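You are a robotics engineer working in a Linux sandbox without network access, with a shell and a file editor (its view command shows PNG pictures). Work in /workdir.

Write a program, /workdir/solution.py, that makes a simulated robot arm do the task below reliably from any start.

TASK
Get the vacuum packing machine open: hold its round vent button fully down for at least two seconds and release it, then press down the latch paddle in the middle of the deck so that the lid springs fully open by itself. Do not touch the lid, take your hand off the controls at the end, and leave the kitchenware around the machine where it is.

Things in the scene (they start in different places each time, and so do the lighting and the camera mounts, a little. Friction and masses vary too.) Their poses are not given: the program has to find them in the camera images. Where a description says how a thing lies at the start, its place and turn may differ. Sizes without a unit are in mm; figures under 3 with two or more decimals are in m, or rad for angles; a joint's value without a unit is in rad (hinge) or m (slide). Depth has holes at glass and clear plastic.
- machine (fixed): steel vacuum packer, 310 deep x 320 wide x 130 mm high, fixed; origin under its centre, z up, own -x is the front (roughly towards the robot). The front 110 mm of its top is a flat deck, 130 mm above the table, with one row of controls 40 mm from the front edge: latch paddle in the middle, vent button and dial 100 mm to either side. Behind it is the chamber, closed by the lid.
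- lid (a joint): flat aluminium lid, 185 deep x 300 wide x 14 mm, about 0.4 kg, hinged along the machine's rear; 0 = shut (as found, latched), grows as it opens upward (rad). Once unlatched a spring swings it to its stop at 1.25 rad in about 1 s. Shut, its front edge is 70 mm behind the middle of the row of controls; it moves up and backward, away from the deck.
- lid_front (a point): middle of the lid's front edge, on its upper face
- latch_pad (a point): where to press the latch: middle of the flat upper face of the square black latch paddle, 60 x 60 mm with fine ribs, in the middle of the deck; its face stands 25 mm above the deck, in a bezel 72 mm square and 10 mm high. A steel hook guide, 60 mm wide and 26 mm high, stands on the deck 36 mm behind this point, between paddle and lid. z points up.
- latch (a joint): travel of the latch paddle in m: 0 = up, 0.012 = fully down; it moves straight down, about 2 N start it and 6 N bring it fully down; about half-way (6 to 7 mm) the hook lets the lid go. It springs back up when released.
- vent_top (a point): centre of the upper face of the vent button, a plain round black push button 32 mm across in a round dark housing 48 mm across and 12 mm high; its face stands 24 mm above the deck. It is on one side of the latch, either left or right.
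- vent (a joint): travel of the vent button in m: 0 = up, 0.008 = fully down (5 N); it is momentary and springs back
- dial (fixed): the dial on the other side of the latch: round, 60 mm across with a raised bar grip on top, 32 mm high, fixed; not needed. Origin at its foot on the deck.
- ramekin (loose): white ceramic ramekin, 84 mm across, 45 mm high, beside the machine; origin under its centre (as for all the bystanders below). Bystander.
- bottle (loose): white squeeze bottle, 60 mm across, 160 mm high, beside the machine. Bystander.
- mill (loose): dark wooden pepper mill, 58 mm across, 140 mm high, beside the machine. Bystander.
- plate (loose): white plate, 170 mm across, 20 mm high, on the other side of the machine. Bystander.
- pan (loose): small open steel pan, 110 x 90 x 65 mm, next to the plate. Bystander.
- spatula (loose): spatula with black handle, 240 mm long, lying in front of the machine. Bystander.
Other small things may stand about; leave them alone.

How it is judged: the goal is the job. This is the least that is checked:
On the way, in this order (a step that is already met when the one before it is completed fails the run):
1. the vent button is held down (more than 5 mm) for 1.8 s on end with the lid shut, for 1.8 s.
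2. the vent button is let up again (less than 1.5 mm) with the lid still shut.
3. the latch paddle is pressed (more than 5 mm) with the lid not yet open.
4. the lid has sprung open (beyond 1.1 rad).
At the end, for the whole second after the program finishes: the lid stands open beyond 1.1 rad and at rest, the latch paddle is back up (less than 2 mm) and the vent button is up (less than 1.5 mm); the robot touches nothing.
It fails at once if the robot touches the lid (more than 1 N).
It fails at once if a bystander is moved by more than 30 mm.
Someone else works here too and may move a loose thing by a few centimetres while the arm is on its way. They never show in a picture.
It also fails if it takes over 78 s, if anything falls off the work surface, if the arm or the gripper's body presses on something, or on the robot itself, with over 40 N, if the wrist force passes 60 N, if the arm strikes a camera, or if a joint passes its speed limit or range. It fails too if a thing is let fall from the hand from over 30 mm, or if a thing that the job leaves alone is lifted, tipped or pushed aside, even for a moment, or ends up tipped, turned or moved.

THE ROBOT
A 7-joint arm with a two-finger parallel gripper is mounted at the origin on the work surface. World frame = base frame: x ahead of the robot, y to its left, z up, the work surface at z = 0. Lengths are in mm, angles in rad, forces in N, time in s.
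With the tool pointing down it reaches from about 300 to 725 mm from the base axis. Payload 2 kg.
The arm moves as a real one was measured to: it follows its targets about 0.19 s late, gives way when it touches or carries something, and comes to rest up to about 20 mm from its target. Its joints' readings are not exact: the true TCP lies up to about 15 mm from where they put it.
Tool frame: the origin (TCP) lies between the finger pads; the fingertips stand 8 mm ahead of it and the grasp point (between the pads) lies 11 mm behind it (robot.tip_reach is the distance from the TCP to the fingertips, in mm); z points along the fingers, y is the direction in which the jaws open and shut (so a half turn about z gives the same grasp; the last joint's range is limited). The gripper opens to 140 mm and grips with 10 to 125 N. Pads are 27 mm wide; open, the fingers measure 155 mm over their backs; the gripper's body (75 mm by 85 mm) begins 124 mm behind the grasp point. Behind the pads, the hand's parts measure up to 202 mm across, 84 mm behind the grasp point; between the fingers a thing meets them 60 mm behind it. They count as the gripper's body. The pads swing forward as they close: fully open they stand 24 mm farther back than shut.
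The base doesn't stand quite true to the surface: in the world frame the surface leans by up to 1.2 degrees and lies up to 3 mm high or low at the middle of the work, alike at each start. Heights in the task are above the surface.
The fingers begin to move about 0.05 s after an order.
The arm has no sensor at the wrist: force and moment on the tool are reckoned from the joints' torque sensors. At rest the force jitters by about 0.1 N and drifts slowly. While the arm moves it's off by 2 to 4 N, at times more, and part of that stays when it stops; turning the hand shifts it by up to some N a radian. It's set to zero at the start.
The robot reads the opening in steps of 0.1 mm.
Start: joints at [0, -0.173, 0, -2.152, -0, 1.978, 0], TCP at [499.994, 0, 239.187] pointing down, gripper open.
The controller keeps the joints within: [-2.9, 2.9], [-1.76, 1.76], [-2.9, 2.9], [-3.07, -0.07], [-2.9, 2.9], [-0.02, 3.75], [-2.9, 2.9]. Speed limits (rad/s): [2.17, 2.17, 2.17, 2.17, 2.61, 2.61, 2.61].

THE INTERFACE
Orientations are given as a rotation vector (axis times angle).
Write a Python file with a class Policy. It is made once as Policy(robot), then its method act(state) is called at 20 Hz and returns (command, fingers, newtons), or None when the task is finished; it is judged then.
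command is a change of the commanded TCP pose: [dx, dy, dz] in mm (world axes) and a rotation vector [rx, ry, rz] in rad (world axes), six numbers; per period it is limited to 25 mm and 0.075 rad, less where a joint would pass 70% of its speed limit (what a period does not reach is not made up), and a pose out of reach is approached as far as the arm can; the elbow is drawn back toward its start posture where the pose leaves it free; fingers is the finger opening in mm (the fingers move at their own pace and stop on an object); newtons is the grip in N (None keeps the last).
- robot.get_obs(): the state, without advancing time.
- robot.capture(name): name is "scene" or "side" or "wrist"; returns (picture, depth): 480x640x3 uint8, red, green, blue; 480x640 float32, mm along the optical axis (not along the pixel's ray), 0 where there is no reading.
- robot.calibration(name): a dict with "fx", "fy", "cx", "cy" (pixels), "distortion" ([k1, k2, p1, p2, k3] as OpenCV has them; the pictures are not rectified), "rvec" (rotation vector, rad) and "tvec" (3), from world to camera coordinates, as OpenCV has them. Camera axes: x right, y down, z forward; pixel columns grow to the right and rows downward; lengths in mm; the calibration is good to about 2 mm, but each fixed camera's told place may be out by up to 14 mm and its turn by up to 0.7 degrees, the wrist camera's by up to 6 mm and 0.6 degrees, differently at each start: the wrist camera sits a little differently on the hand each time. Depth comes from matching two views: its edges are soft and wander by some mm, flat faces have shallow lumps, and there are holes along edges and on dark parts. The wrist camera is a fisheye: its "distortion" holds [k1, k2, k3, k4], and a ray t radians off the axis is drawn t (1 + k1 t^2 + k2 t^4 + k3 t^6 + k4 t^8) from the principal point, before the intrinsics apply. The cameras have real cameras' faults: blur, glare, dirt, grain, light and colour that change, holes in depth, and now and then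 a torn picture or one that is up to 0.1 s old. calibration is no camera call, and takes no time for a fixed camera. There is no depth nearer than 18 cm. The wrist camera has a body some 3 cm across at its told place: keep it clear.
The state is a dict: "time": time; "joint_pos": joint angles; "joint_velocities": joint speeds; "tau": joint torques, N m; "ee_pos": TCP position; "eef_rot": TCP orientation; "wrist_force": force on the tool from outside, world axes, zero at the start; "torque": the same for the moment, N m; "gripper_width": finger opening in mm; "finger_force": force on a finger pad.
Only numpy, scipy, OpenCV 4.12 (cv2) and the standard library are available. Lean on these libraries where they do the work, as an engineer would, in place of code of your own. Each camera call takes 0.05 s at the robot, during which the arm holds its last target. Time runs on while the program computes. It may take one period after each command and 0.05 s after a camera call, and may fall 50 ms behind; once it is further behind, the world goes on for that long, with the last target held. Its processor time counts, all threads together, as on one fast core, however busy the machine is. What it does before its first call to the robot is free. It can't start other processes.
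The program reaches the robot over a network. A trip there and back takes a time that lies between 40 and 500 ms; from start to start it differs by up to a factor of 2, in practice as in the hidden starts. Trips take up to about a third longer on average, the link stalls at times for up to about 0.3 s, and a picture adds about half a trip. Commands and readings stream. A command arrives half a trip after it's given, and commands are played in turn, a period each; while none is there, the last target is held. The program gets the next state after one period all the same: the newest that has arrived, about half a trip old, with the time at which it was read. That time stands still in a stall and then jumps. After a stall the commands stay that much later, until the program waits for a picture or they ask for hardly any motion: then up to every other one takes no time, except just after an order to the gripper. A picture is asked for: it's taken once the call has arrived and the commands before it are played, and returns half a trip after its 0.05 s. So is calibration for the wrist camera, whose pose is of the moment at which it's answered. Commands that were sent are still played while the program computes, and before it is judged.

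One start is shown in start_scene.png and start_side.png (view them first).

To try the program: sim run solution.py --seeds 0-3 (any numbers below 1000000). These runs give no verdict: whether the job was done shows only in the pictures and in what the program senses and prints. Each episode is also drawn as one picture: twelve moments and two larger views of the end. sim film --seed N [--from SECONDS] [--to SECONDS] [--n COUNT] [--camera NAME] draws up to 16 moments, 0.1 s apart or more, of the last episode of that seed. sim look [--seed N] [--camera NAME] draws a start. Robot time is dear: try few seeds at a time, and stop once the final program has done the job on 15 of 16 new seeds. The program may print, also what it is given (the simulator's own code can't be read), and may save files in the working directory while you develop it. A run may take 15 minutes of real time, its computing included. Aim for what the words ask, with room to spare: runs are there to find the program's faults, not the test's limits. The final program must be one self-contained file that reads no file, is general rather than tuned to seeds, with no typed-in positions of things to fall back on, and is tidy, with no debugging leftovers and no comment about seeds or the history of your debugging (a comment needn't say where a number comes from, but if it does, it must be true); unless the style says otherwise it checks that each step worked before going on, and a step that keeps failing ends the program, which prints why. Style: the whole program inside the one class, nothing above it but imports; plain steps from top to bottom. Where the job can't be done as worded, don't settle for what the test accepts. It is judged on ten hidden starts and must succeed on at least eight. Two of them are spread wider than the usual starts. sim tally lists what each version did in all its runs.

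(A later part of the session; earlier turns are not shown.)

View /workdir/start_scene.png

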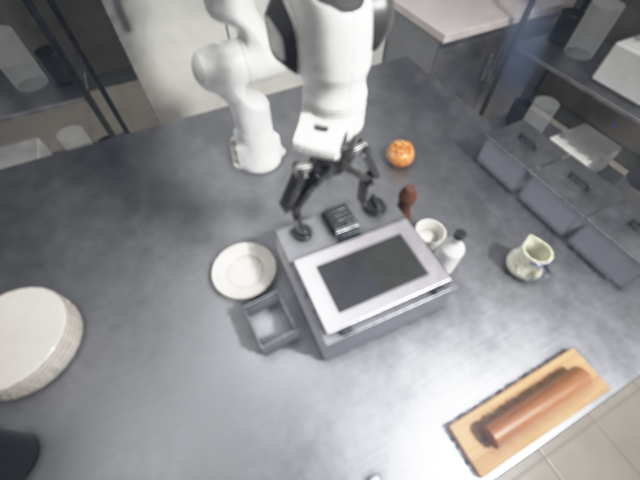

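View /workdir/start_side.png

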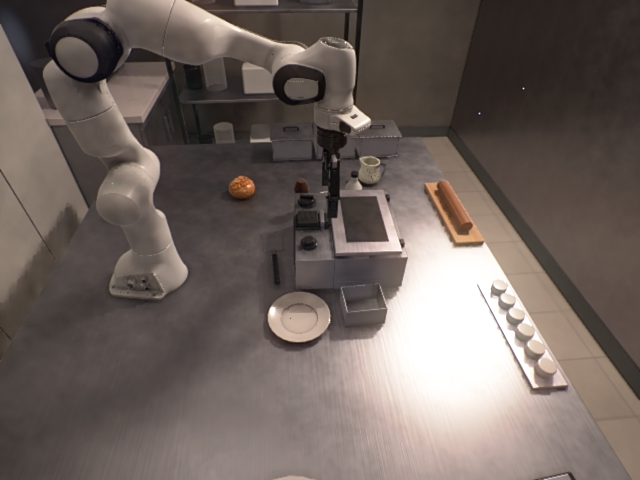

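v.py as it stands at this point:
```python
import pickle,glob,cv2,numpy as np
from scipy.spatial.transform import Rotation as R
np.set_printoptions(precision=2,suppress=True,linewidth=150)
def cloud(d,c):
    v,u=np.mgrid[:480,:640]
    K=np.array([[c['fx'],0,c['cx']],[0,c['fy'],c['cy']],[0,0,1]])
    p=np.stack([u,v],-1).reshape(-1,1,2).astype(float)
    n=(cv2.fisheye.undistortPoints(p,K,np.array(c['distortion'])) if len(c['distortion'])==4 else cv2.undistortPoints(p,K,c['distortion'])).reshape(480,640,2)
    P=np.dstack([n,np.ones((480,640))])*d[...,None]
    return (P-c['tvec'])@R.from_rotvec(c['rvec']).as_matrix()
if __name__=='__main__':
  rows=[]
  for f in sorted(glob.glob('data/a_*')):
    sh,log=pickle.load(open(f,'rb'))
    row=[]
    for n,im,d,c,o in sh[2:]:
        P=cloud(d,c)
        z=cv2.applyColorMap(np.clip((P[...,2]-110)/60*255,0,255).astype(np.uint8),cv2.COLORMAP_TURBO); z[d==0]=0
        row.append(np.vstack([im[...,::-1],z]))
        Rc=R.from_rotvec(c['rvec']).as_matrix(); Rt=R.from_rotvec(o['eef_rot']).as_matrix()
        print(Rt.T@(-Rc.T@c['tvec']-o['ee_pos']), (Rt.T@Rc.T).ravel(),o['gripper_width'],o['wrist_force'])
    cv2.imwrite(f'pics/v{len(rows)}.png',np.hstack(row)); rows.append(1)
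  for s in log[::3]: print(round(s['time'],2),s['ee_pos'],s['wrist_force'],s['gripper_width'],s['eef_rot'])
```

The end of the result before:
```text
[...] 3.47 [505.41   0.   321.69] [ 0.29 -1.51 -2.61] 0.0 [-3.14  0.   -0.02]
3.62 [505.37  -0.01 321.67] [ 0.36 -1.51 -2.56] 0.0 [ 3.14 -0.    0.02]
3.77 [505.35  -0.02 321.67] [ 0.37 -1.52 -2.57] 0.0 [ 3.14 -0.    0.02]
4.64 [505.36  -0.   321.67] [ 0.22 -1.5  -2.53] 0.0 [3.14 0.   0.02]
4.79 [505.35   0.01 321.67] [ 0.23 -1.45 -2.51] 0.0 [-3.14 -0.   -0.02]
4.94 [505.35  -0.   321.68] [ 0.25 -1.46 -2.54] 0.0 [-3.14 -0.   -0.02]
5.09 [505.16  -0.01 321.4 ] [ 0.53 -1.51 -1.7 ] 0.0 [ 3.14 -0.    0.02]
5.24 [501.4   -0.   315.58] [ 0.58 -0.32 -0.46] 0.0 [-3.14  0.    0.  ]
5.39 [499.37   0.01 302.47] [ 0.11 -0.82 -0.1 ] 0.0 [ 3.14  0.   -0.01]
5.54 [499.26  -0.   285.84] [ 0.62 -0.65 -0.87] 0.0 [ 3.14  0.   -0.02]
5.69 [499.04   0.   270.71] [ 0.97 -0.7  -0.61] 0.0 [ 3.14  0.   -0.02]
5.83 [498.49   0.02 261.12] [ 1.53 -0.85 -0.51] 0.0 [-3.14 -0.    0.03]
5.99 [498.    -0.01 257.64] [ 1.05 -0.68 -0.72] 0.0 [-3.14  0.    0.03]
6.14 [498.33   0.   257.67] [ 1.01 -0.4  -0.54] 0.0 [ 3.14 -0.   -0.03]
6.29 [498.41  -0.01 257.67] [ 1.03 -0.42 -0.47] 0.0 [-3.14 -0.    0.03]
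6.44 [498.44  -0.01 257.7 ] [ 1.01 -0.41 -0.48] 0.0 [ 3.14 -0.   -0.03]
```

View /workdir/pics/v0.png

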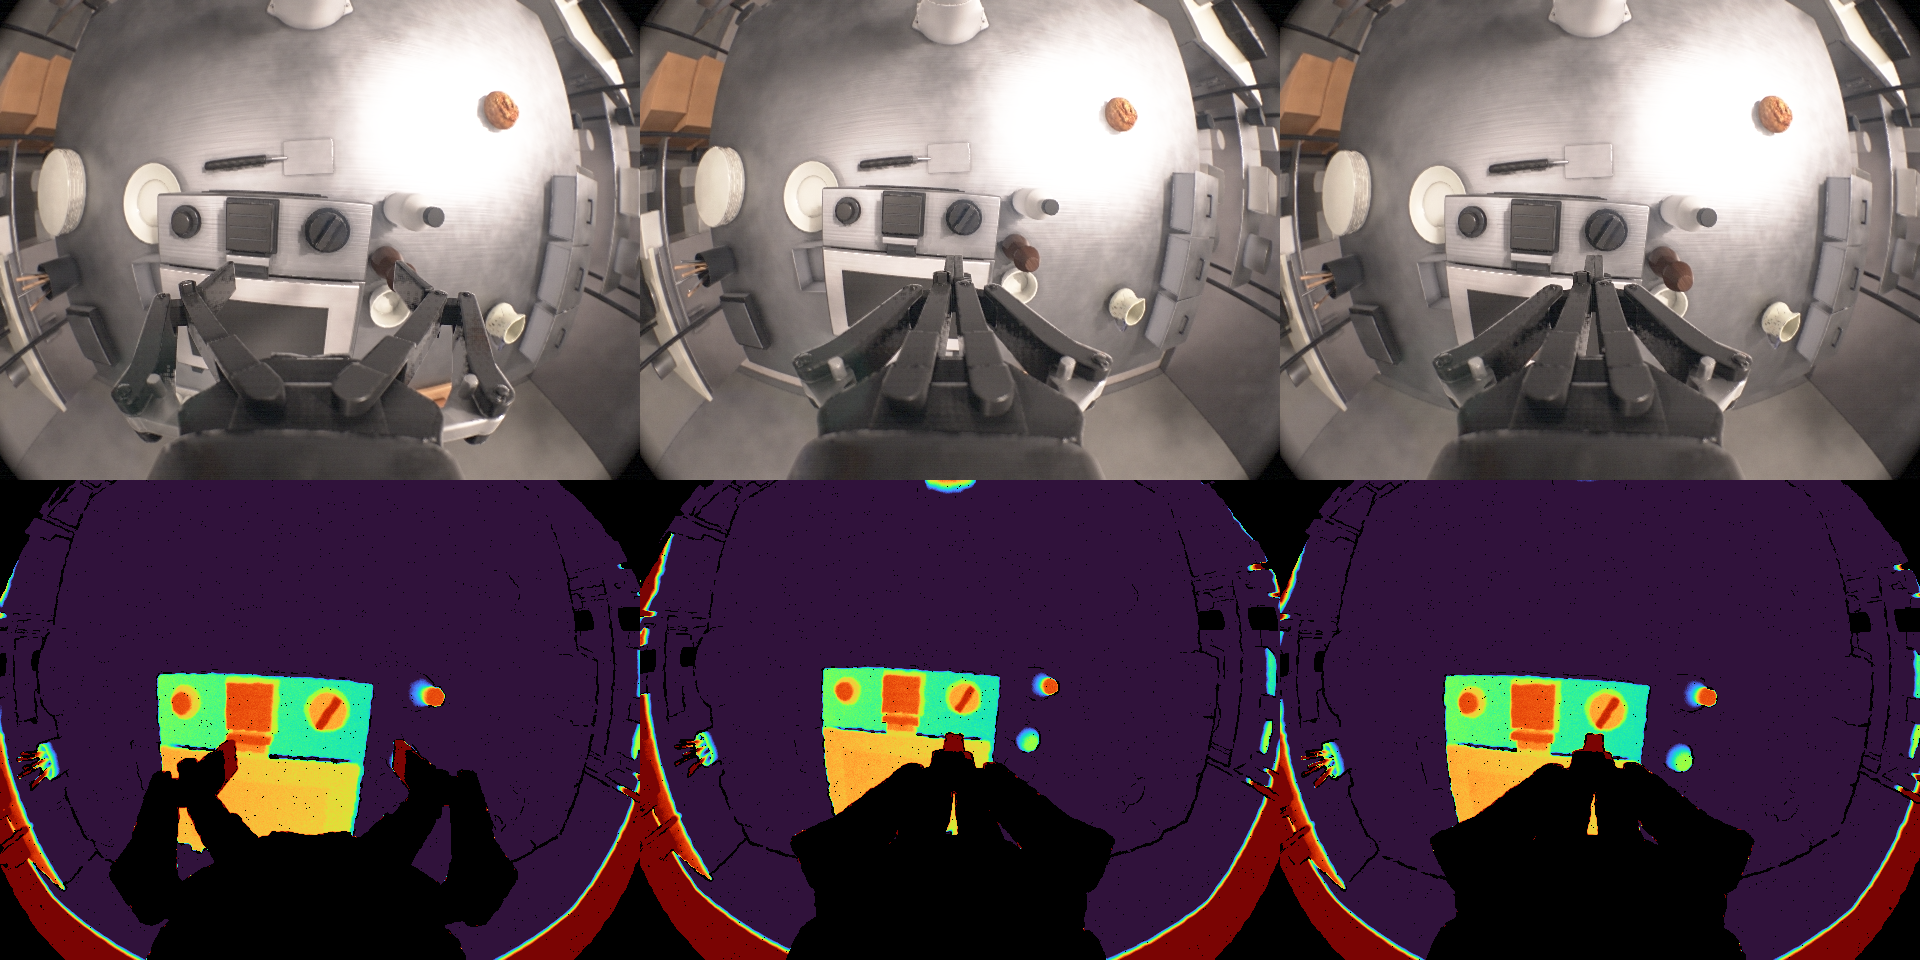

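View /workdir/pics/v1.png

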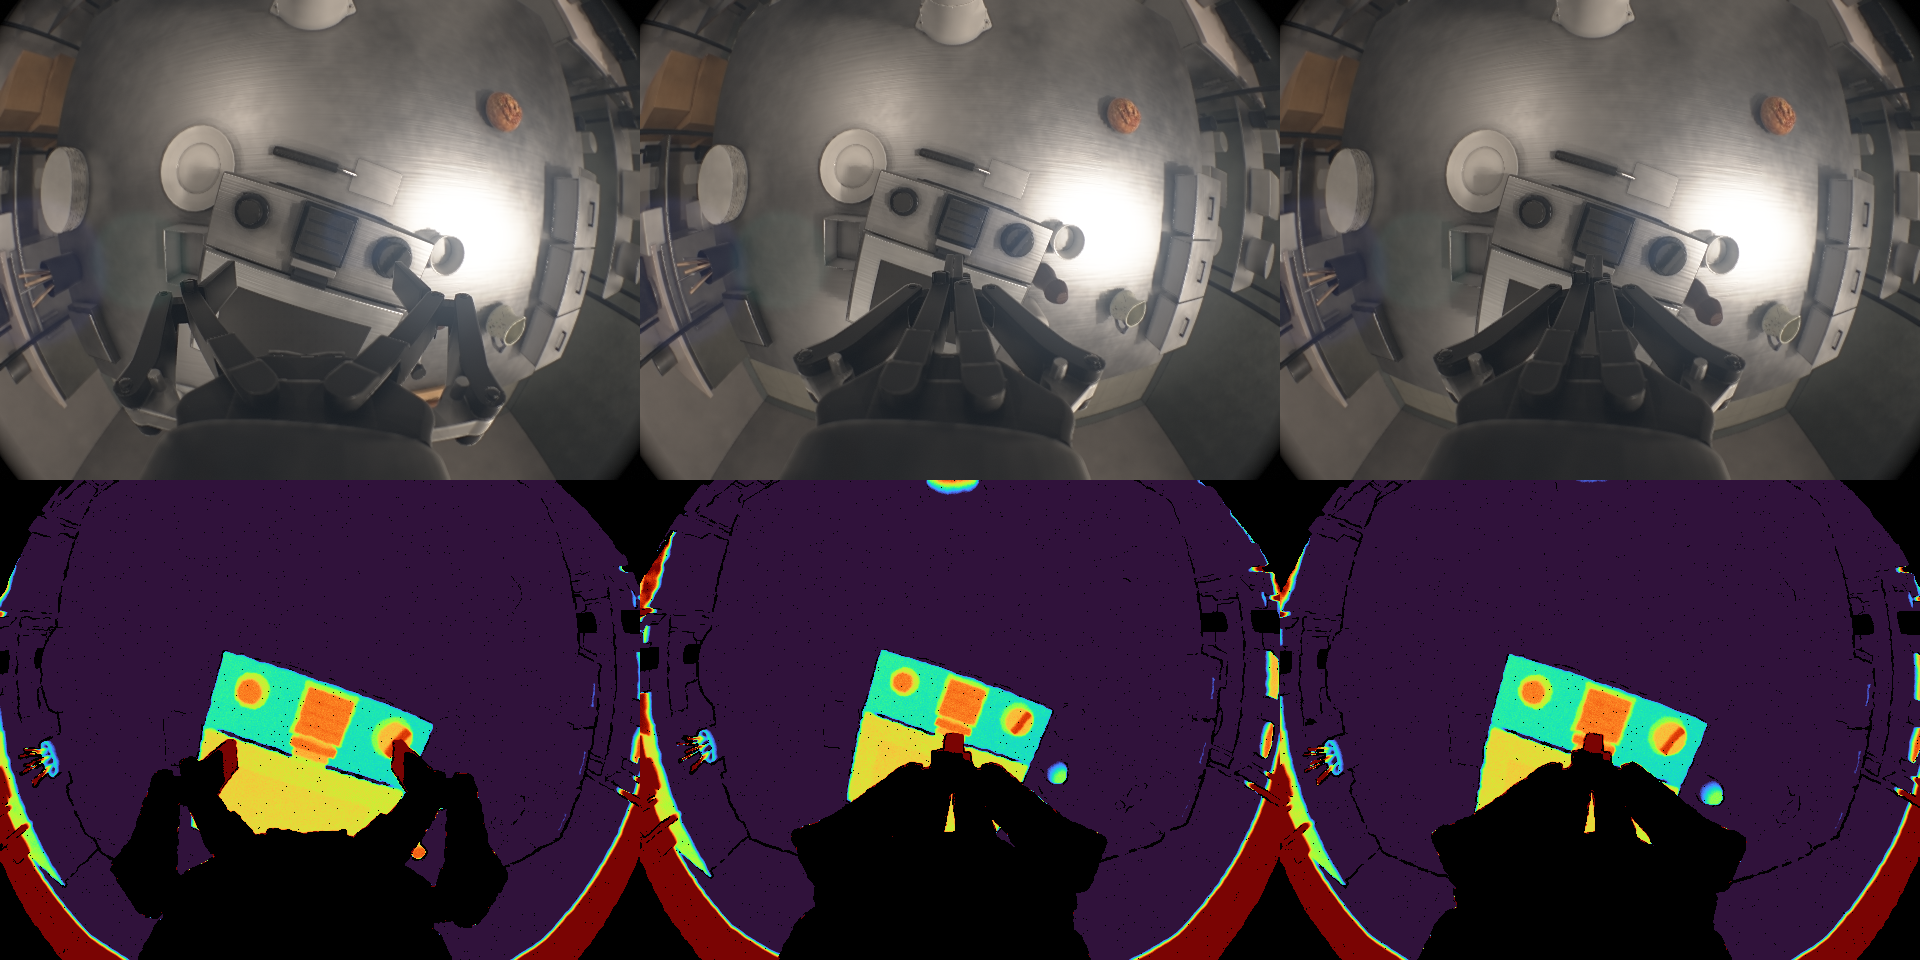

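```bash
cd /workdir; cat > v2.py <<'E'
from v import *
from scipy.optimize import least_squares
rows=[];tips=[]
for f in sorted(glob.glob('data/a_*')):
    sh,log=pickle.load(open(f,'rb'))
    row=[];tr=[]
    for n,im,d,c,o in sh[:2]+sh[3:]:
        P=cloud(d,c)[d>0]
        T=P[(abs(P[:,2])<30)&(np.hypot(P[:,0]-500,P[:,1])<350)][::10]
        A=np.c_[T[:,0]-500,T[:,1],np.ones(len(T))]
        pl=least_squares(lambda p:A@p-T[:,2],np.zeros(3),loss='cauchy',f_scale=2).x
        h=P[:,2]-np.c_[P[:,0]-500,P[:,1],np.ones(len(P))]@pl
        print(n,pl*[57.3,57.3,1],np.median(h[(h>120)&(h<138)&(np.hypot(P[:,0]-500,P[:,1])<200)]),np.median(h[(h>140)&(h<152)&(np.hypot(P[:,0]-500,P[:,1])<200)]))
        img=np.zeros((480,480,3),np.uint8)
        col=cv2.applyColorMap(np.clip((h-120)/50*255,0,255).astype(np.uint8)[:,None],cv2.COLORMAP_TURBO)[:,0]
        for i in np.argsort(h):
            if 60<h[i]<200: cv2.circle(img,(int(P[i,1]+240),int(P[i,0]-350)),1,col[i].tolist(),-1)
        row.append(img)
        if n=='wrist':
            Q=(P-o['ee_pos'])@R.from_rotvec(o['eef_rot']).as_matrix()
            Q=Q[(abs(Q[:,0])<35)&(abs(Q[:,1])<30)&(Q[:,2]>-40)&(Q[:,2]<30)]
            q=Q[(Q[:,2]>-20)&(Q[:,2]<0)]
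            print('   tip',len(q),np.median(q,0),np.percentile(q[:,1],[5,95]),np.percentile(Q[:,2],[95,99]))
            t=np.zeros((400,800,3),np.uint8)
            for p in Q:
                cv2.circle(t,(int(200+p[0]*5),int(250+p[2]*5)),1,(255,255,255));cv2.circle(t,(int(600+p[1]*5),int(250+p[2]*5)),1,(255,255,255))
            cv2.rectangle(t,(200-67,0),(200+67,290),(0,0,255));cv2.rectangle(t,(600,0),(600,290),(0,0,255))
            tr.append(t)
    rows.append(np.hstack(row));tips.append(np.hstack(tr))
cv2.imwrite('pics/o.png',np.vstack(rows));cv2.imwrite('pics/t.png',np.vstack(tips))
E
python3 v2.py
```

View /workdir/pics/o.png

View /workdir/pics/t.png

```text
scene [-1.26  0.78  9.16] 129.74205817499768 146.07724746258768
side [-1.3   0.5  -7.25] 129.63062840131778 145.57672589761052
wrist [-0.24 -1.15  1.51] 130.26090480648935 146.22098982919888
   tip 97 [-10.6   -0.98 -11.06] [-10.65   6.08] [13.35 28.44]
wrist [-0.24 -1.1   1.71] 130.1986812428242 146.16764338190333
   tip 96 [-10.46  -0.25 -10.78] [-7.02  6.27] [ 6.79 22.84]
scene [-0.76  1.05 -5.58] 129.99119844321402 145.88065660675923
side [-0.21  0.74 -2.27] 129.8504634790275 145.96360881361662
wrist [-0.25 -0.5   1.53] 129.0597814353858 144.67666661178535
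   tip 112 [ -9.82  -0.86 -10.89] [-7.86  6.1 ] [ 9.43 24.19]
wrist [-0.23 -0.49  1.42] 129.10636162876347 144.56955742377392
   tip 107 [ -9.98  -0.25 -11.5 ] [-7.09  7.26] [ 8.87 23.19]
scene [-0.67  0.89 -7.4 ] 129.41003759792895 145.15294150500972
side [ -0.91   0.49 -12.23] 129.29540062991583 145.97059720074344
wrist [-0.13 -0.68  0.62] 129.88972545579463 145.70803647877347
   tip 103 [-11.04   3.5  -10.06] [-3.47 10.66] [ 9.19 18.12]
wrist [-0.15 -0.63  0.83] 129.92766989794393 145.76881801949932
   tip 111 [-11.13   4.02 -10.47] [-2.8  11.11] [ 4.87 14.93]
scene [-0.6   0.14 -7.84] 129.92212211224296 145.79702615335867
side [ -0.48  -0.48 -15.62] 129.7960609198764 145.97288472303018
wrist [-0.18 -0.96  4.49] 129.6368597750281 145.85880987486294
   tip 82 [-14.17  -0.12 -11.59] [-7.79  6.01] [ 8.92 20.83]
wrist [-0.19 -0.91  4.55] 129.66629691341714 145.82856321294983
   tip 89 [-14.29  -0.31 -11.43] [-10.15   7.21] [ 4.5 18.6]
```

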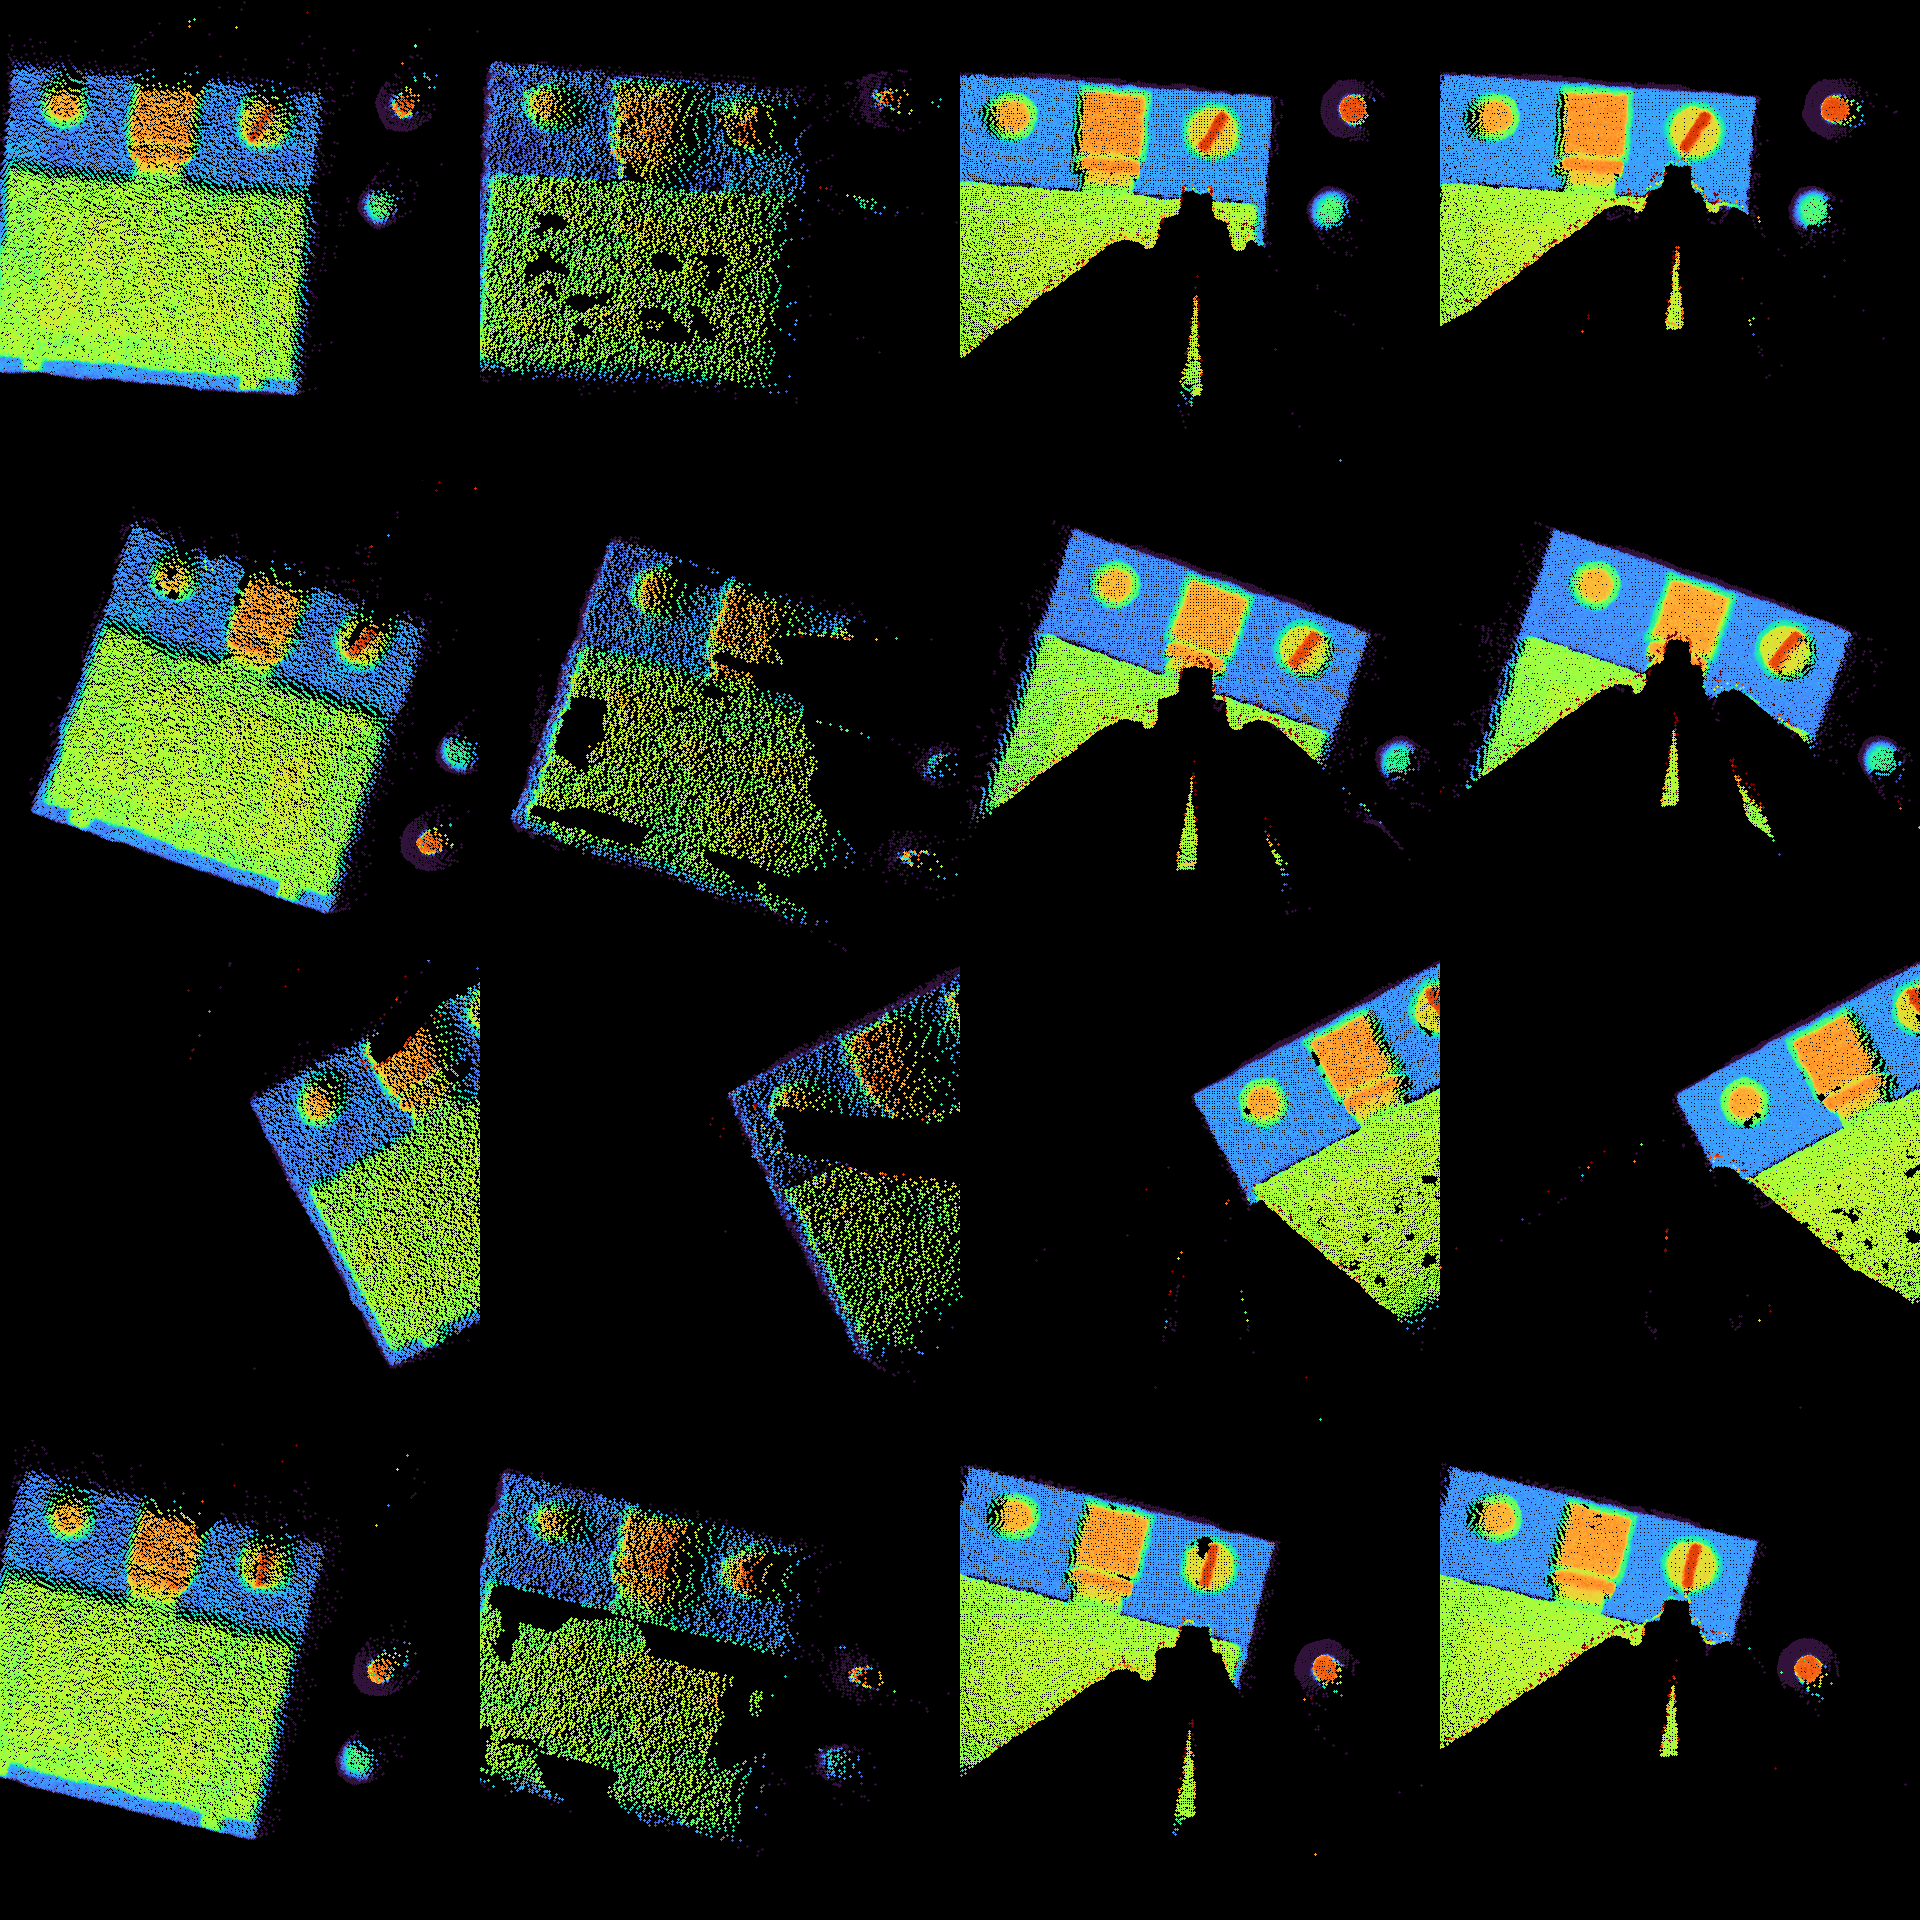

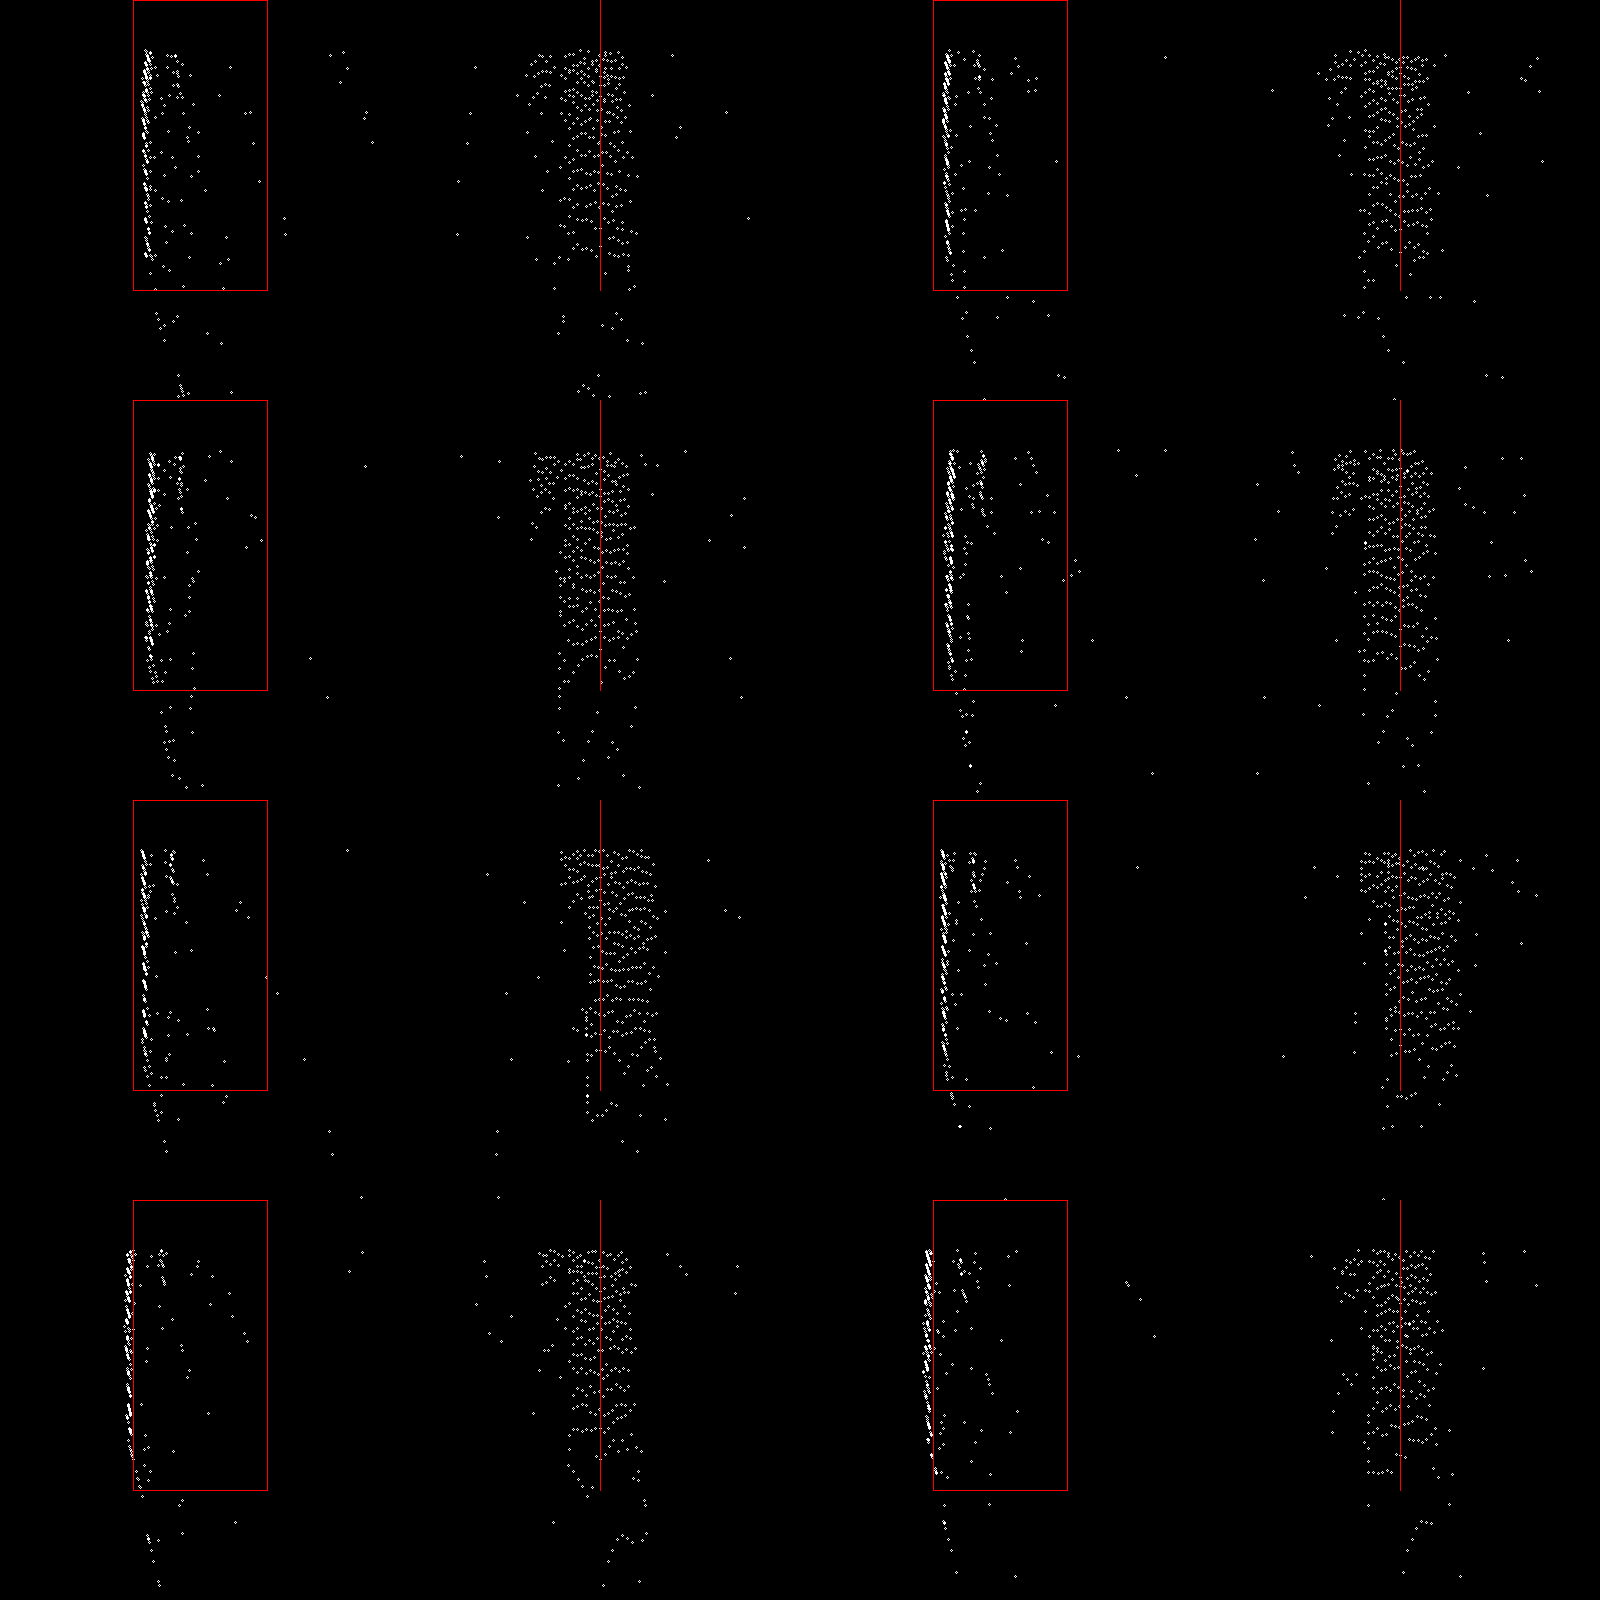

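```bash
cd /workdir; cat > solution.py <<'E'
import cv2
import numpy as np
from scipy.ndimage import gaussian_filter, map_coordinates
from scipy.optimize import least_squares
from scipy.spatial.transform import Rotation


class Policy:
    """Opens the vacuum packer with the shut fingertips: vent first, then latch.

    The machine is found by fitting its known relief to depth pictures. The deck frame
    has its origin on the deck under the middle of the latch paddle, with u towards the
    lid, v along the row of controls and h up. Units are mm, rad, N and s.
    """

    PERIOD = 0.05
    UP = np.array([0.0, 0.0, 1.0])

    DECK_HEIGHT = 130
    LATCH_TO_CENTRE = 115
    CONTROL_SPACING = 100
    VENT_FACE, VENT_TRAVEL = 24, 8
    LATCH_FACE, LATCH_TRAVEL = 25, 12
    HINGE_U, HINGE_H = 255, 9
    LID_OPEN = 1.1
    PAD_WIDTH = 27

    RELIEF_REACH = 400    # half the side of the relief maps, 1 mm a cell
    SEARCH_CELL = 5       # cell of the height map in which the machine is sought
    VIEW_HEIGHT = 120     # fingertips above the deck, to see all of it
    HOVER = 40            # fingertips above a control before it is pressed
    PRESS_SPEED = 14      # mm/s
    PRESS_FORCE = 12      # twice what the stiffer control needs
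    VENT_HOLD = 2.5
    LATCH_HOLD = 0.5
    TRIES = 3

    def __init__(self, robot):
        self.reliefs = {side: self.draw_relief(side) for side in (1, -1)}
        self.templates = self.draw_templates()
        self.robot = robot
        self.state = None
        self.rays = {}
        self.deck = None                # pose of the deck frame: origin, rotation vector
        self.vent_side = None           # sign of the vent button's v
        self.tip_offset = np.zeros(3)   # where the wrist camera sees the TCP, tool axes
        self.commands = self.run()

    def act(self, state):
        self.state = state
        command = next(self.commands, None)
        return None if command is None else (command, 0.0, 40.0)

    # ---------------------------------------------------------------- the job

    def run(self):
        try:
            yield from self.find_machine()
            yield from self.vent_chamber()
            yield from self.unlatch_lid()
            yield from self.withdraw()
            print("Done: the lid is open and the hand is off the controls.")
        except RuntimeError as why:
            print(f"Stopped: {why}.")
        yield from self.settle()

    def find_machine(self):
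        """Find the machine from afar, then look at its deck from straight above."""
        yield from self.glide(70 * self.UP)
        yield from self.settle()
        for _ in range(self.TRIES):
            self.deck = self.search_machine()
            if self.deck is None:
                continue
            yield from self.move_to([20, 0, self.VIEW_HEIGHT], tolerance=25)
            fits = self.compare_sides(self.capture("wrist"))
            if fits is not None:
                self.vent_side, self.deck = fits
                print(f"Latch at {self.deck[:2].round().tolist()}, machine turned {self.deck[5]:.2f} rad, "
                      f"vent on the {'left' if self.vent_side > 0 else 'right'}.")
                return
        raise RuntimeError("the machine and its controls were not recognised")

    def vent_chamber(self):
        """Hold the vent button fully down, let go, and see that it has come back up."""
        face = np.array([0, self.vent_side * self.CONTROL_SPACING, self.VENT_FACE])
        for _ in range(self.TRIES):
            if (yield from self.press("Vent", face, self.VENT_TRAVEL, self.VENT_HOLD)):
                break
        else:
            raise RuntimeError("the vent button could not be held fully down")
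        if not any(self.is_up(self.look(), face) for _ in range(self.TRIES)):
            raise RuntimeError("the vent button did not come back up")

    def unlatch_lid(self):
        """Press the latch paddle until the lid is seen to have sprung open."""
        face = np.array([0, 0, self.LATCH_FACE])
        for _ in range(self.TRIES):
            yield from self.press("Latch", face, self.LATCH_TRAVEL, self.LATCH_HOLD)
            if any(self.lid_is_open() for _ in range(2)):
                return
        raise RuntimeError("the lid did not spring open")

    def withdraw(self):
        """Take the hand up and away from the lid, and see that both controls are up."""
        yield from self.move_to([0, 0, self.VIEW_HEIGHT], tolerance=25)
        faces = ([0, 0, self.LATCH_FACE],
                 [0, self.vent_side * self.CONTROL_SPACING, self.VENT_FACE])
        for _ in range(self.TRIES):
            points = self.look()
            if all(self.is_up(points, face) for face in faces):
                return
        raise RuntimeError("a control has stayed down")

    def press(self, name, face, travel, seconds):
        """Press a control, hold it and let go. Tells whether it was fully down throughout."""
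        yield from self.move_to(face + self.HOVER * self.UP, tolerance=6)
        self.look()
        free = self.state["wrist_force"].copy()
        down = -self.deck_axes()[:, 2]

        # Go down slowly until the control resists, steering until just above its face.
        sent = np.zeros(3)
        while self.push(free) < self.PRESS_FORCE and sent @ down < self.HOVER + travel + 45:
            step = self.PRESS_SPEED * self.PERIOD * down
            off = face - self.fingertips()
            if off[2] < -4:
                step += self.deck_axes()[:, :2] @ np.clip(0.9 * off[:2], -10, 10) * self.PERIOD
            sent += step
            yield np.r_[step, 0, 0, 0]
        yield from self.wait(0.5)

        # Hold, watching the force and the place of the fingertips.
        start, forces, offsets = self.state["time"], [], []
        self.look()
        while not forces or self.state["time"] < start + seconds:
            yield np.zeros(6)
            forces.append(self.push(free))
            offsets.append(self.fingertips() - face)
        aside = max(np.hypot(*offset[:2]) for offset in offsets)
        depth = -max(offset[2] for offset in offsets)
        print(f"{name} held for {self.state['time'] - start:.1f} s with {min(forces):.0f} to {max(forces):.0f} N, "
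              f"{aside:.1f} mm off its middle, fingertips {depth:.1f} mm below its rest height.")

        yield from self.glide(-(sent @ down + 10) * down)
        yield from self.settle()
        return min(forces) > 0.75 * self.PRESS_FORCE and aside < 12 and abs(depth - travel) < 7

    # ---------------------------------------------------------------- moving

    def move_to(self, place, tolerance):
        """Bring the fingertips to a place in the deck frame, the jaws along the row of controls."""
        for _ in range(5):
            shift = self.deck_axes() @ (place - self.fingertips())
            wanted = Rotation.from_rotvec(self.deck[3:]) * Rotation.from_rotvec([np.pi, 0, 0])
            turn = (wanted * Rotation.from_rotvec(self.state["eef_rot"]).inv()).as_rotvec()
            if np.linalg.norm(shift) < tolerance and np.linalg.norm(turn) < 0.08:
                return
            yield from self.glide(shift, turn)
            yield from self.settle()
        raise RuntimeError("the arm did not reach its place over the deck")

    def glide(self, shift, turn=(0, 0, 0)):
        """Change the commanded pose along a straight line, starting and ending gently."""
        seconds = 0.3 + max(np.linalg.norm(shift) / 160, np.linalg.norm(turn) / 0.6)
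        phase = np.linspace(0, np.pi, int(seconds / self.PERIOD) + 1)
        for share in np.diff(-np.cos(phase) / 2):
            yield share * np.r_[shift, turn]

    def wait(self, seconds):
        for _ in range(round(seconds / self.PERIOD)):
            yield np.zeros(6)

    def settle(self):
        """Wait until the commands have been played and fresh readings show the arm at rest."""
        yield from self.wait(0.4)
        for _ in range(12):
            before = self.state
            yield from self.wait(0.2)
            moved = np.linalg.norm(self.state["ee_pos"] - before["ee_pos"])
            if self.state["time"] > before["time"] + 0.1 and moved < 0.5:
                return

    def fingertips(self):
        """The middle of the shut fingertips in the deck frame."""
        tool = Rotation.from_rotvec(self.state["eef_rot"])
        tip = self.state["ee_pos"] + tool.apply(self.tip_offset + self.robot.tip_reach * self.UP)
        return self.to_deck(tip, self.deck)

    def push(self, free):
        """The upward force on the tool, over what it read when free."""
        return self.state["wrist_force"][2] - free[2]

    # ---------------------------------------------------------------- seeing

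    def capture(self, camera):
        """A camera's depth picture as points in the world."""
        depth = self.robot.capture(camera)[1].ravel()
        lens = self.robot.calibration(camera)
        if camera not in self.rays:
            matrix = np.array([[lens["fx"], 0, lens["cx"]], [0, lens["fy"], lens["cy"]], [0, 0, 1]])
            pixels = np.mgrid[:640, :480].T.reshape(-1, 1, 2).astype(float)
            undistort = cv2.fisheye.undistortPoints if camera == "wrist" else cv2.undistortPoints
            flat = undistort(pixels, matrix, np.asarray(lens["distortion"], float))[:, 0]
            self.rays[camera] = np.c_[flat, np.ones(len(flat))]
        seen = depth > 0
        points = self.rays[camera][seen] * depth[seen, None]
        return (points - lens["tvec"]) @ Rotation.from_rotvec(lens["rvec"]).as_matrix()

    def search_machine(self):
        """The rough deck pose, from matching the machine's outline in a height map, or None."""
        corner, shape = np.array([0, -750]), (240, 300)
        counts = np.zeros(shape + (3,), np.float32)
        for camera in ("scene", "wrist"):
            points = self.capture(camera)
            cells = np.rint((points[:, :2] - corner) / self.SEARCH_CELL).astype(int)
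            inside = np.all((cells >= 0) & (cells < shape), axis=1)
            points, cells = points[inside], cells[inside]
            table = self.fit_table(points)
            heights = points[:, 2] - points[:, :2] @ table[:2] - table[2] - self.DECK_HEIGHT
            np.add.at(counts, tuple(cells.T), self.levels(heights))
        levels = counts / np.maximum(counts.sum(axis=2, keepdims=True), 1)

        best = (0,)
        for yaw, template in self.templates:
            _, score, _, (column, row) = cv2.minMaxLoc(cv2.matchTemplate(levels, template, cv2.TM_CCORR))
            best = max(best, (score / template.sum(), yaw, row + len(template) // 2, column + len(template) // 2))
        if best[0] < 0.5:
            return None
        _, yaw, *cell = best
        latch = corner + self.SEARCH_CELL * np.array(cell) - self.LATCH_TO_CENTRE * np.array([np.cos(yaw), np.sin(yaw)])
        return np.r_[latch, latch @ table[:2] + table[2] + self.DECK_HEIGHT, 0, 0, yaw]

    @staticmethod
    def fit_table(points):
        """The work surface as z = a x + b y + c."""
        low = points[np.abs(points[:, 2]) < 40][::20]
        terms = np.c_[low[:, :2], np.ones(len(low))]
        return least_squares(lambda plane: terms @ plane - low[:, 2], np.zeros(3),
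                             loss="soft_l1", x_scale="jac").x

    def fit_deck(self, points, side):
        """Refine the deck pose on points. Returns it with the share of the points that it explains."""
        local = self.to_deck(points, self.deck)
        near = points[np.all((local > [-55, -170, -20]) & (local < [100, 170, 45]), axis=1)]
        if len(near) < 2000:
            return self.deck, 0.0
        near = near[::len(near) // 2000]

        def misfit(pose):
            local = self.to_deck(near, pose)
            return np.maximum(local[:, 2], -15) - self.relief_at(local, side)

        pose = self.deck
        for loss, scale in (("soft_l1", 3), ("cauchy", 1.5)):
            pose = least_squares(misfit, pose, loss=loss, f_scale=scale, max_nfev=25,
                                 x_scale=[1, 1, 1, 0.01, 0.01, 0.01], ftol=1e-4).x
        return pose, np.mean(np.abs(misfit(pose)) < 4)

    def compare_sides(self, points):
        """The side on which the vent button is and the deck pose, or None if that is not clear."""
        poses, misfits = {}, {}
        for side in (1, -1):
            poses[side], explained = self.fit_deck(points, side)
            local = self.to_deck(points, poses[side])
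            knobs = local[(np.hypot(local[:, 0], np.abs(local[:, 1]) - self.CONTROL_SPACING) < 30)
                          & (local[:, 2] < 45)]
            if len(knobs) < 200 or explained < 0.6:
                return None
            misfits[side] = np.mean(np.abs(knobs[:, 2] - self.relief_at(knobs, side)))
        side = min(misfits, key=misfits.get)
        return (side, poses[side]) if misfits[side] < 0.75 * misfits[-side] else None

    def look(self):
        """Measure deck and fingertips afresh with the wrist camera. Returns its points in the deck frame."""
        for _ in range(self.TRIES):
            points = self.capture("wrist")
            self.state = self.robot.get_obs()
            pose, explained = self.fit_deck(points, self.vent_side)
            if explained > 0.6:
                self.deck = pose
                self.measure_fingertips(points)
                return self.to_deck(points, pose)
        raise RuntimeError("the wrist camera lost sight of the deck")

    def measure_fingertips(self, points):
        """Take out the wrist camera's mounting error by where it sees the flank of the shut pads."""
        tool = (points - self.state["ee_pos"]) @ Rotation.from_rotvec(self.state["eef_rot"]).as_matrix()
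        flank = tool[np.all((tool > [-25, -18, -22]) & (tool < [-2, 18, -4]), axis=1)]
        if len(flank) > 40:
            self.tip_offset[:2] = np.median(flank[:, :2], axis=0) + [self.PAD_WIDTH / 2, 0]

    @staticmethod
    def is_up(points, face):
        """Whether a control's face is seen at its rest height."""
        on_face = points[(np.hypot(*(points - face)[:, :2].T) < 11) & (points[:, 2] < face[2] + 8)]
        return len(on_face) > 20 and np.median(on_face[:, 2]) > face[2] - 2

    def lid_is_open(self):
        """Whether the fixed cameras see the lid standing steeply over its hinge."""
        for camera in ("scene", "side"):
            u, v, h = self.to_deck(self.capture(camera), self.deck).T
            ahead, above = self.HINGE_U - u, h - self.HINGE_H
            lid = (np.abs(v) < 130) & (above > 45) & (ahead > -25) & (ahead < above) & (np.hypot(ahead, above) < 175)
            if lid.sum() < 150:
                continue
            line = cv2.fitLine(np.c_[ahead, above][lid].astype(np.float32), cv2.DIST_L1, 0, 0.01, 0.01).ravel()
            angle = np.arctan2(line[1], line[0]) % np.pi
            print(f"The {camera} camera sees the lid at {angle:.2f} rad.")
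            if angle > self.LID_OPEN:
                return True
        return False

    # ---------------------------------------------------------------- the machine's shape

    def deck_axes(self):
        return Rotation.from_rotvec(self.deck[3:]).as_matrix()

    @staticmethod
    def to_deck(points, pose):
        return (points - pose[:3]) @ Rotation.from_rotvec(pose[3:]).as_matrix()

    def relief_at(self, points, side):
        return map_coordinates(self.reliefs[side], points[:, :2].T + self.RELIEF_REACH, order=1, mode="nearest")

    @staticmethod
    def levels(heights):
        """Sort heights over the deck into three: well below it, on it, and lid or control."""
        return np.stack([heights < -12, np.abs(heights) < 8, (heights >= 8) & (heights < 40)], axis=-1).astype(np.float32)

    def draw_relief(self, side):
        """Heights over the deck with the lid shut, as soft as depth pictures show them."""
        u, v = np.mgrid[-self.RELIEF_REACH:self.RELIEF_REACH + 1, -self.RELIEF_REACH:self.RELIEF_REACH + 1]
        from_vent = np.hypot(u, v - side * self.CONTROL_SPACING)
        from_dial = np.hypot(u, v + side * self.CONTROL_SPACING)

        def block(front, rear, width):
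            return (u >= front) & (u <= rear) & (np.abs(v) <= width / 2)

        relief = np.full(u.shape, -15.0)
        relief[block(-40, 270, 320)] = 0                 # body
        relief[block(70, self.HINGE_U, 300)] = 16        # lid
        relief[block(-36, 36, 72)] = 10                  # bezel
        relief[block(-30, 30, 60)] = self.LATCH_FACE     # paddle
        relief[block(36, 70, 50)] = 22                   # hook
        relief[block(36, 48, 60)] = 26                   # hook guide
        relief[from_vent <= 24] = 12                     # housing
        relief[from_vent <= 16] = self.VENT_FACE         # button
        relief[from_dial <= 30] = 21                     # dial
        relief[from_dial <= 8] = 30                      # middle of its grip
        return gaussian_filter(relief, 2)

    def draw_templates(self):
        """The machine and a rim round it, as height levels about its centre, for every likely turn."""
        grid = self.SEARCH_CELL * np.mgrid[-52:53, -52:53].reshape(2, -1).T
        templates = []
        for yaw in np.radians(np.arange(-81, 82, 3)):
            local = grid @ Rotation.from_rotvec(yaw * self.UP).as_matrix()[:2, :2]
            levels = self.levels(self.relief_at(local + [self.LATCH_TO_CENTRE, 0], 1))
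            levels[np.abs(local).max(axis=1) > 185] = 0
            templates.append((yaw, levels.reshape(105, 105, 3)))
        return templates
E
cat > off.py <<'E'
import pickle,glob,time,numpy as np,cv2
cv2.setNumThreads(1)
from solution import Policy
np.set_printoptions(precision=3,suppress=True,linewidth=150)
class Rb:
    tip_reach=8
    def capture(s,n): s.s=s.by[n]; return s.s[1],s.s[2]
    def calibration(s,n): return s.s[3]
    def get_obs(s): return s.s[4]
r=Rb(); p=Policy(r)
for f in sorted(glob.glob('data/a_*')):
    sh,log=pickle.load(open(f,'rb'))
    r.by={'scene':sh[0],'side':sh[1],'wrist':sh[3]}
    t=time.process_time(); p.deck=p.search_machine(); print('coarse',p.deck,time.process_time()-t)
    t=time.process_time(); P=p.capture('wrist'); print([p.fit_deck(P,s)[1] for s in (1,-1)]); t=time.process_time(); p.vent_side,p.deck=p.compare_sides(P); print(p.vent_side,p.deck,time.process_time()-t)
    for k in (4,2):
        r.by['wrist']=sh[k]; t=time.process_time(); L=p.look(); print('  ',p.deck,p.tip_offset,p.is_up(L,[0,0,25]),p.is_up(L,[0,100*p.vent_side,24]),time.process_time()-t)
    print(p.lid_is_open())
E
OMP_NUM_THREADS=1 python3 off.py
```

```text
coarse [465.158 -83.981 133.297   0.      0.     -0.052] 0.558386844
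[np.float64(0.8224169741697417), np.float64(0.8906826568265682)]
-1 [474.14  -88.433 133.546  -0.02    0.006  -0.08 ] 0.06056614299999996
   [474.464 -86.204 133.653  -0.019   0.007  -0.076] [ 2.985 -0.207  0.   ] True True 0.05178594000000003
   [474.63  -85.294 133.684  -0.02    0.006  -0.071] [ 2.985 -0.207  0.   ] True True 0.04900871899999992
False
coarse [475.629  15.537 130.906   0.      0.     -0.314] 0.4535063450000001
[np.float64(0.8298072402444758), np.float64(0.9031499764927128)]
-1 [488.056   9.736 130.431  -0.009   0.005  -0.335] 0.05723804200000027
   [488.204  11.046 130.406  -0.008   0.007  -0.337] [ 3.52  -0.946  0.   ] True True 0.048063878999999865
   [487.94   11.856 130.38   -0.008   0.008  -0.329] [ 3.52  -0.946  0.   ] True True 0.04984962900000012
False
coarse [450.407 157.5   128.56    0.      0.      0.524] 0.45681350499999995
[np.float64(0.8336339044183949), np.float64(0.8985572587917042)]
-1 [445.484 152.285 128.843  -0.013   0.009   0.491] 0.06412843400000012
   [444.902 153.973 129.21   -0.012   0.009   0.495] [2.344 4.324 0.   ] True True 0.05445473099999987
   [444.912 154.599 129.381  -0.012   0.009   0.494] [2.344 4.324 0.   ] True True 0.0528737610000003
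False
coarse [448.919 -80.236 135.888   0.      0.     -0.262] 0.42857587499999994
[np.float64(0.8333333333333334), np.float64(0.8913043478260869)]
-1 [451.045 -88.966 135.616  -0.016   0.004  -0.245] 0.06232947400000022
   [451.47  -87.145 135.613  -0.016   0.004  -0.245] [-0.875 -0.312  0.   ] True True 0.051731669999999674
   [451.473 -86.297 135.54   -0.016   0.003  -0.239] [-0.875 -0.312  0.   ] True True 0.044846886999999835
False
```

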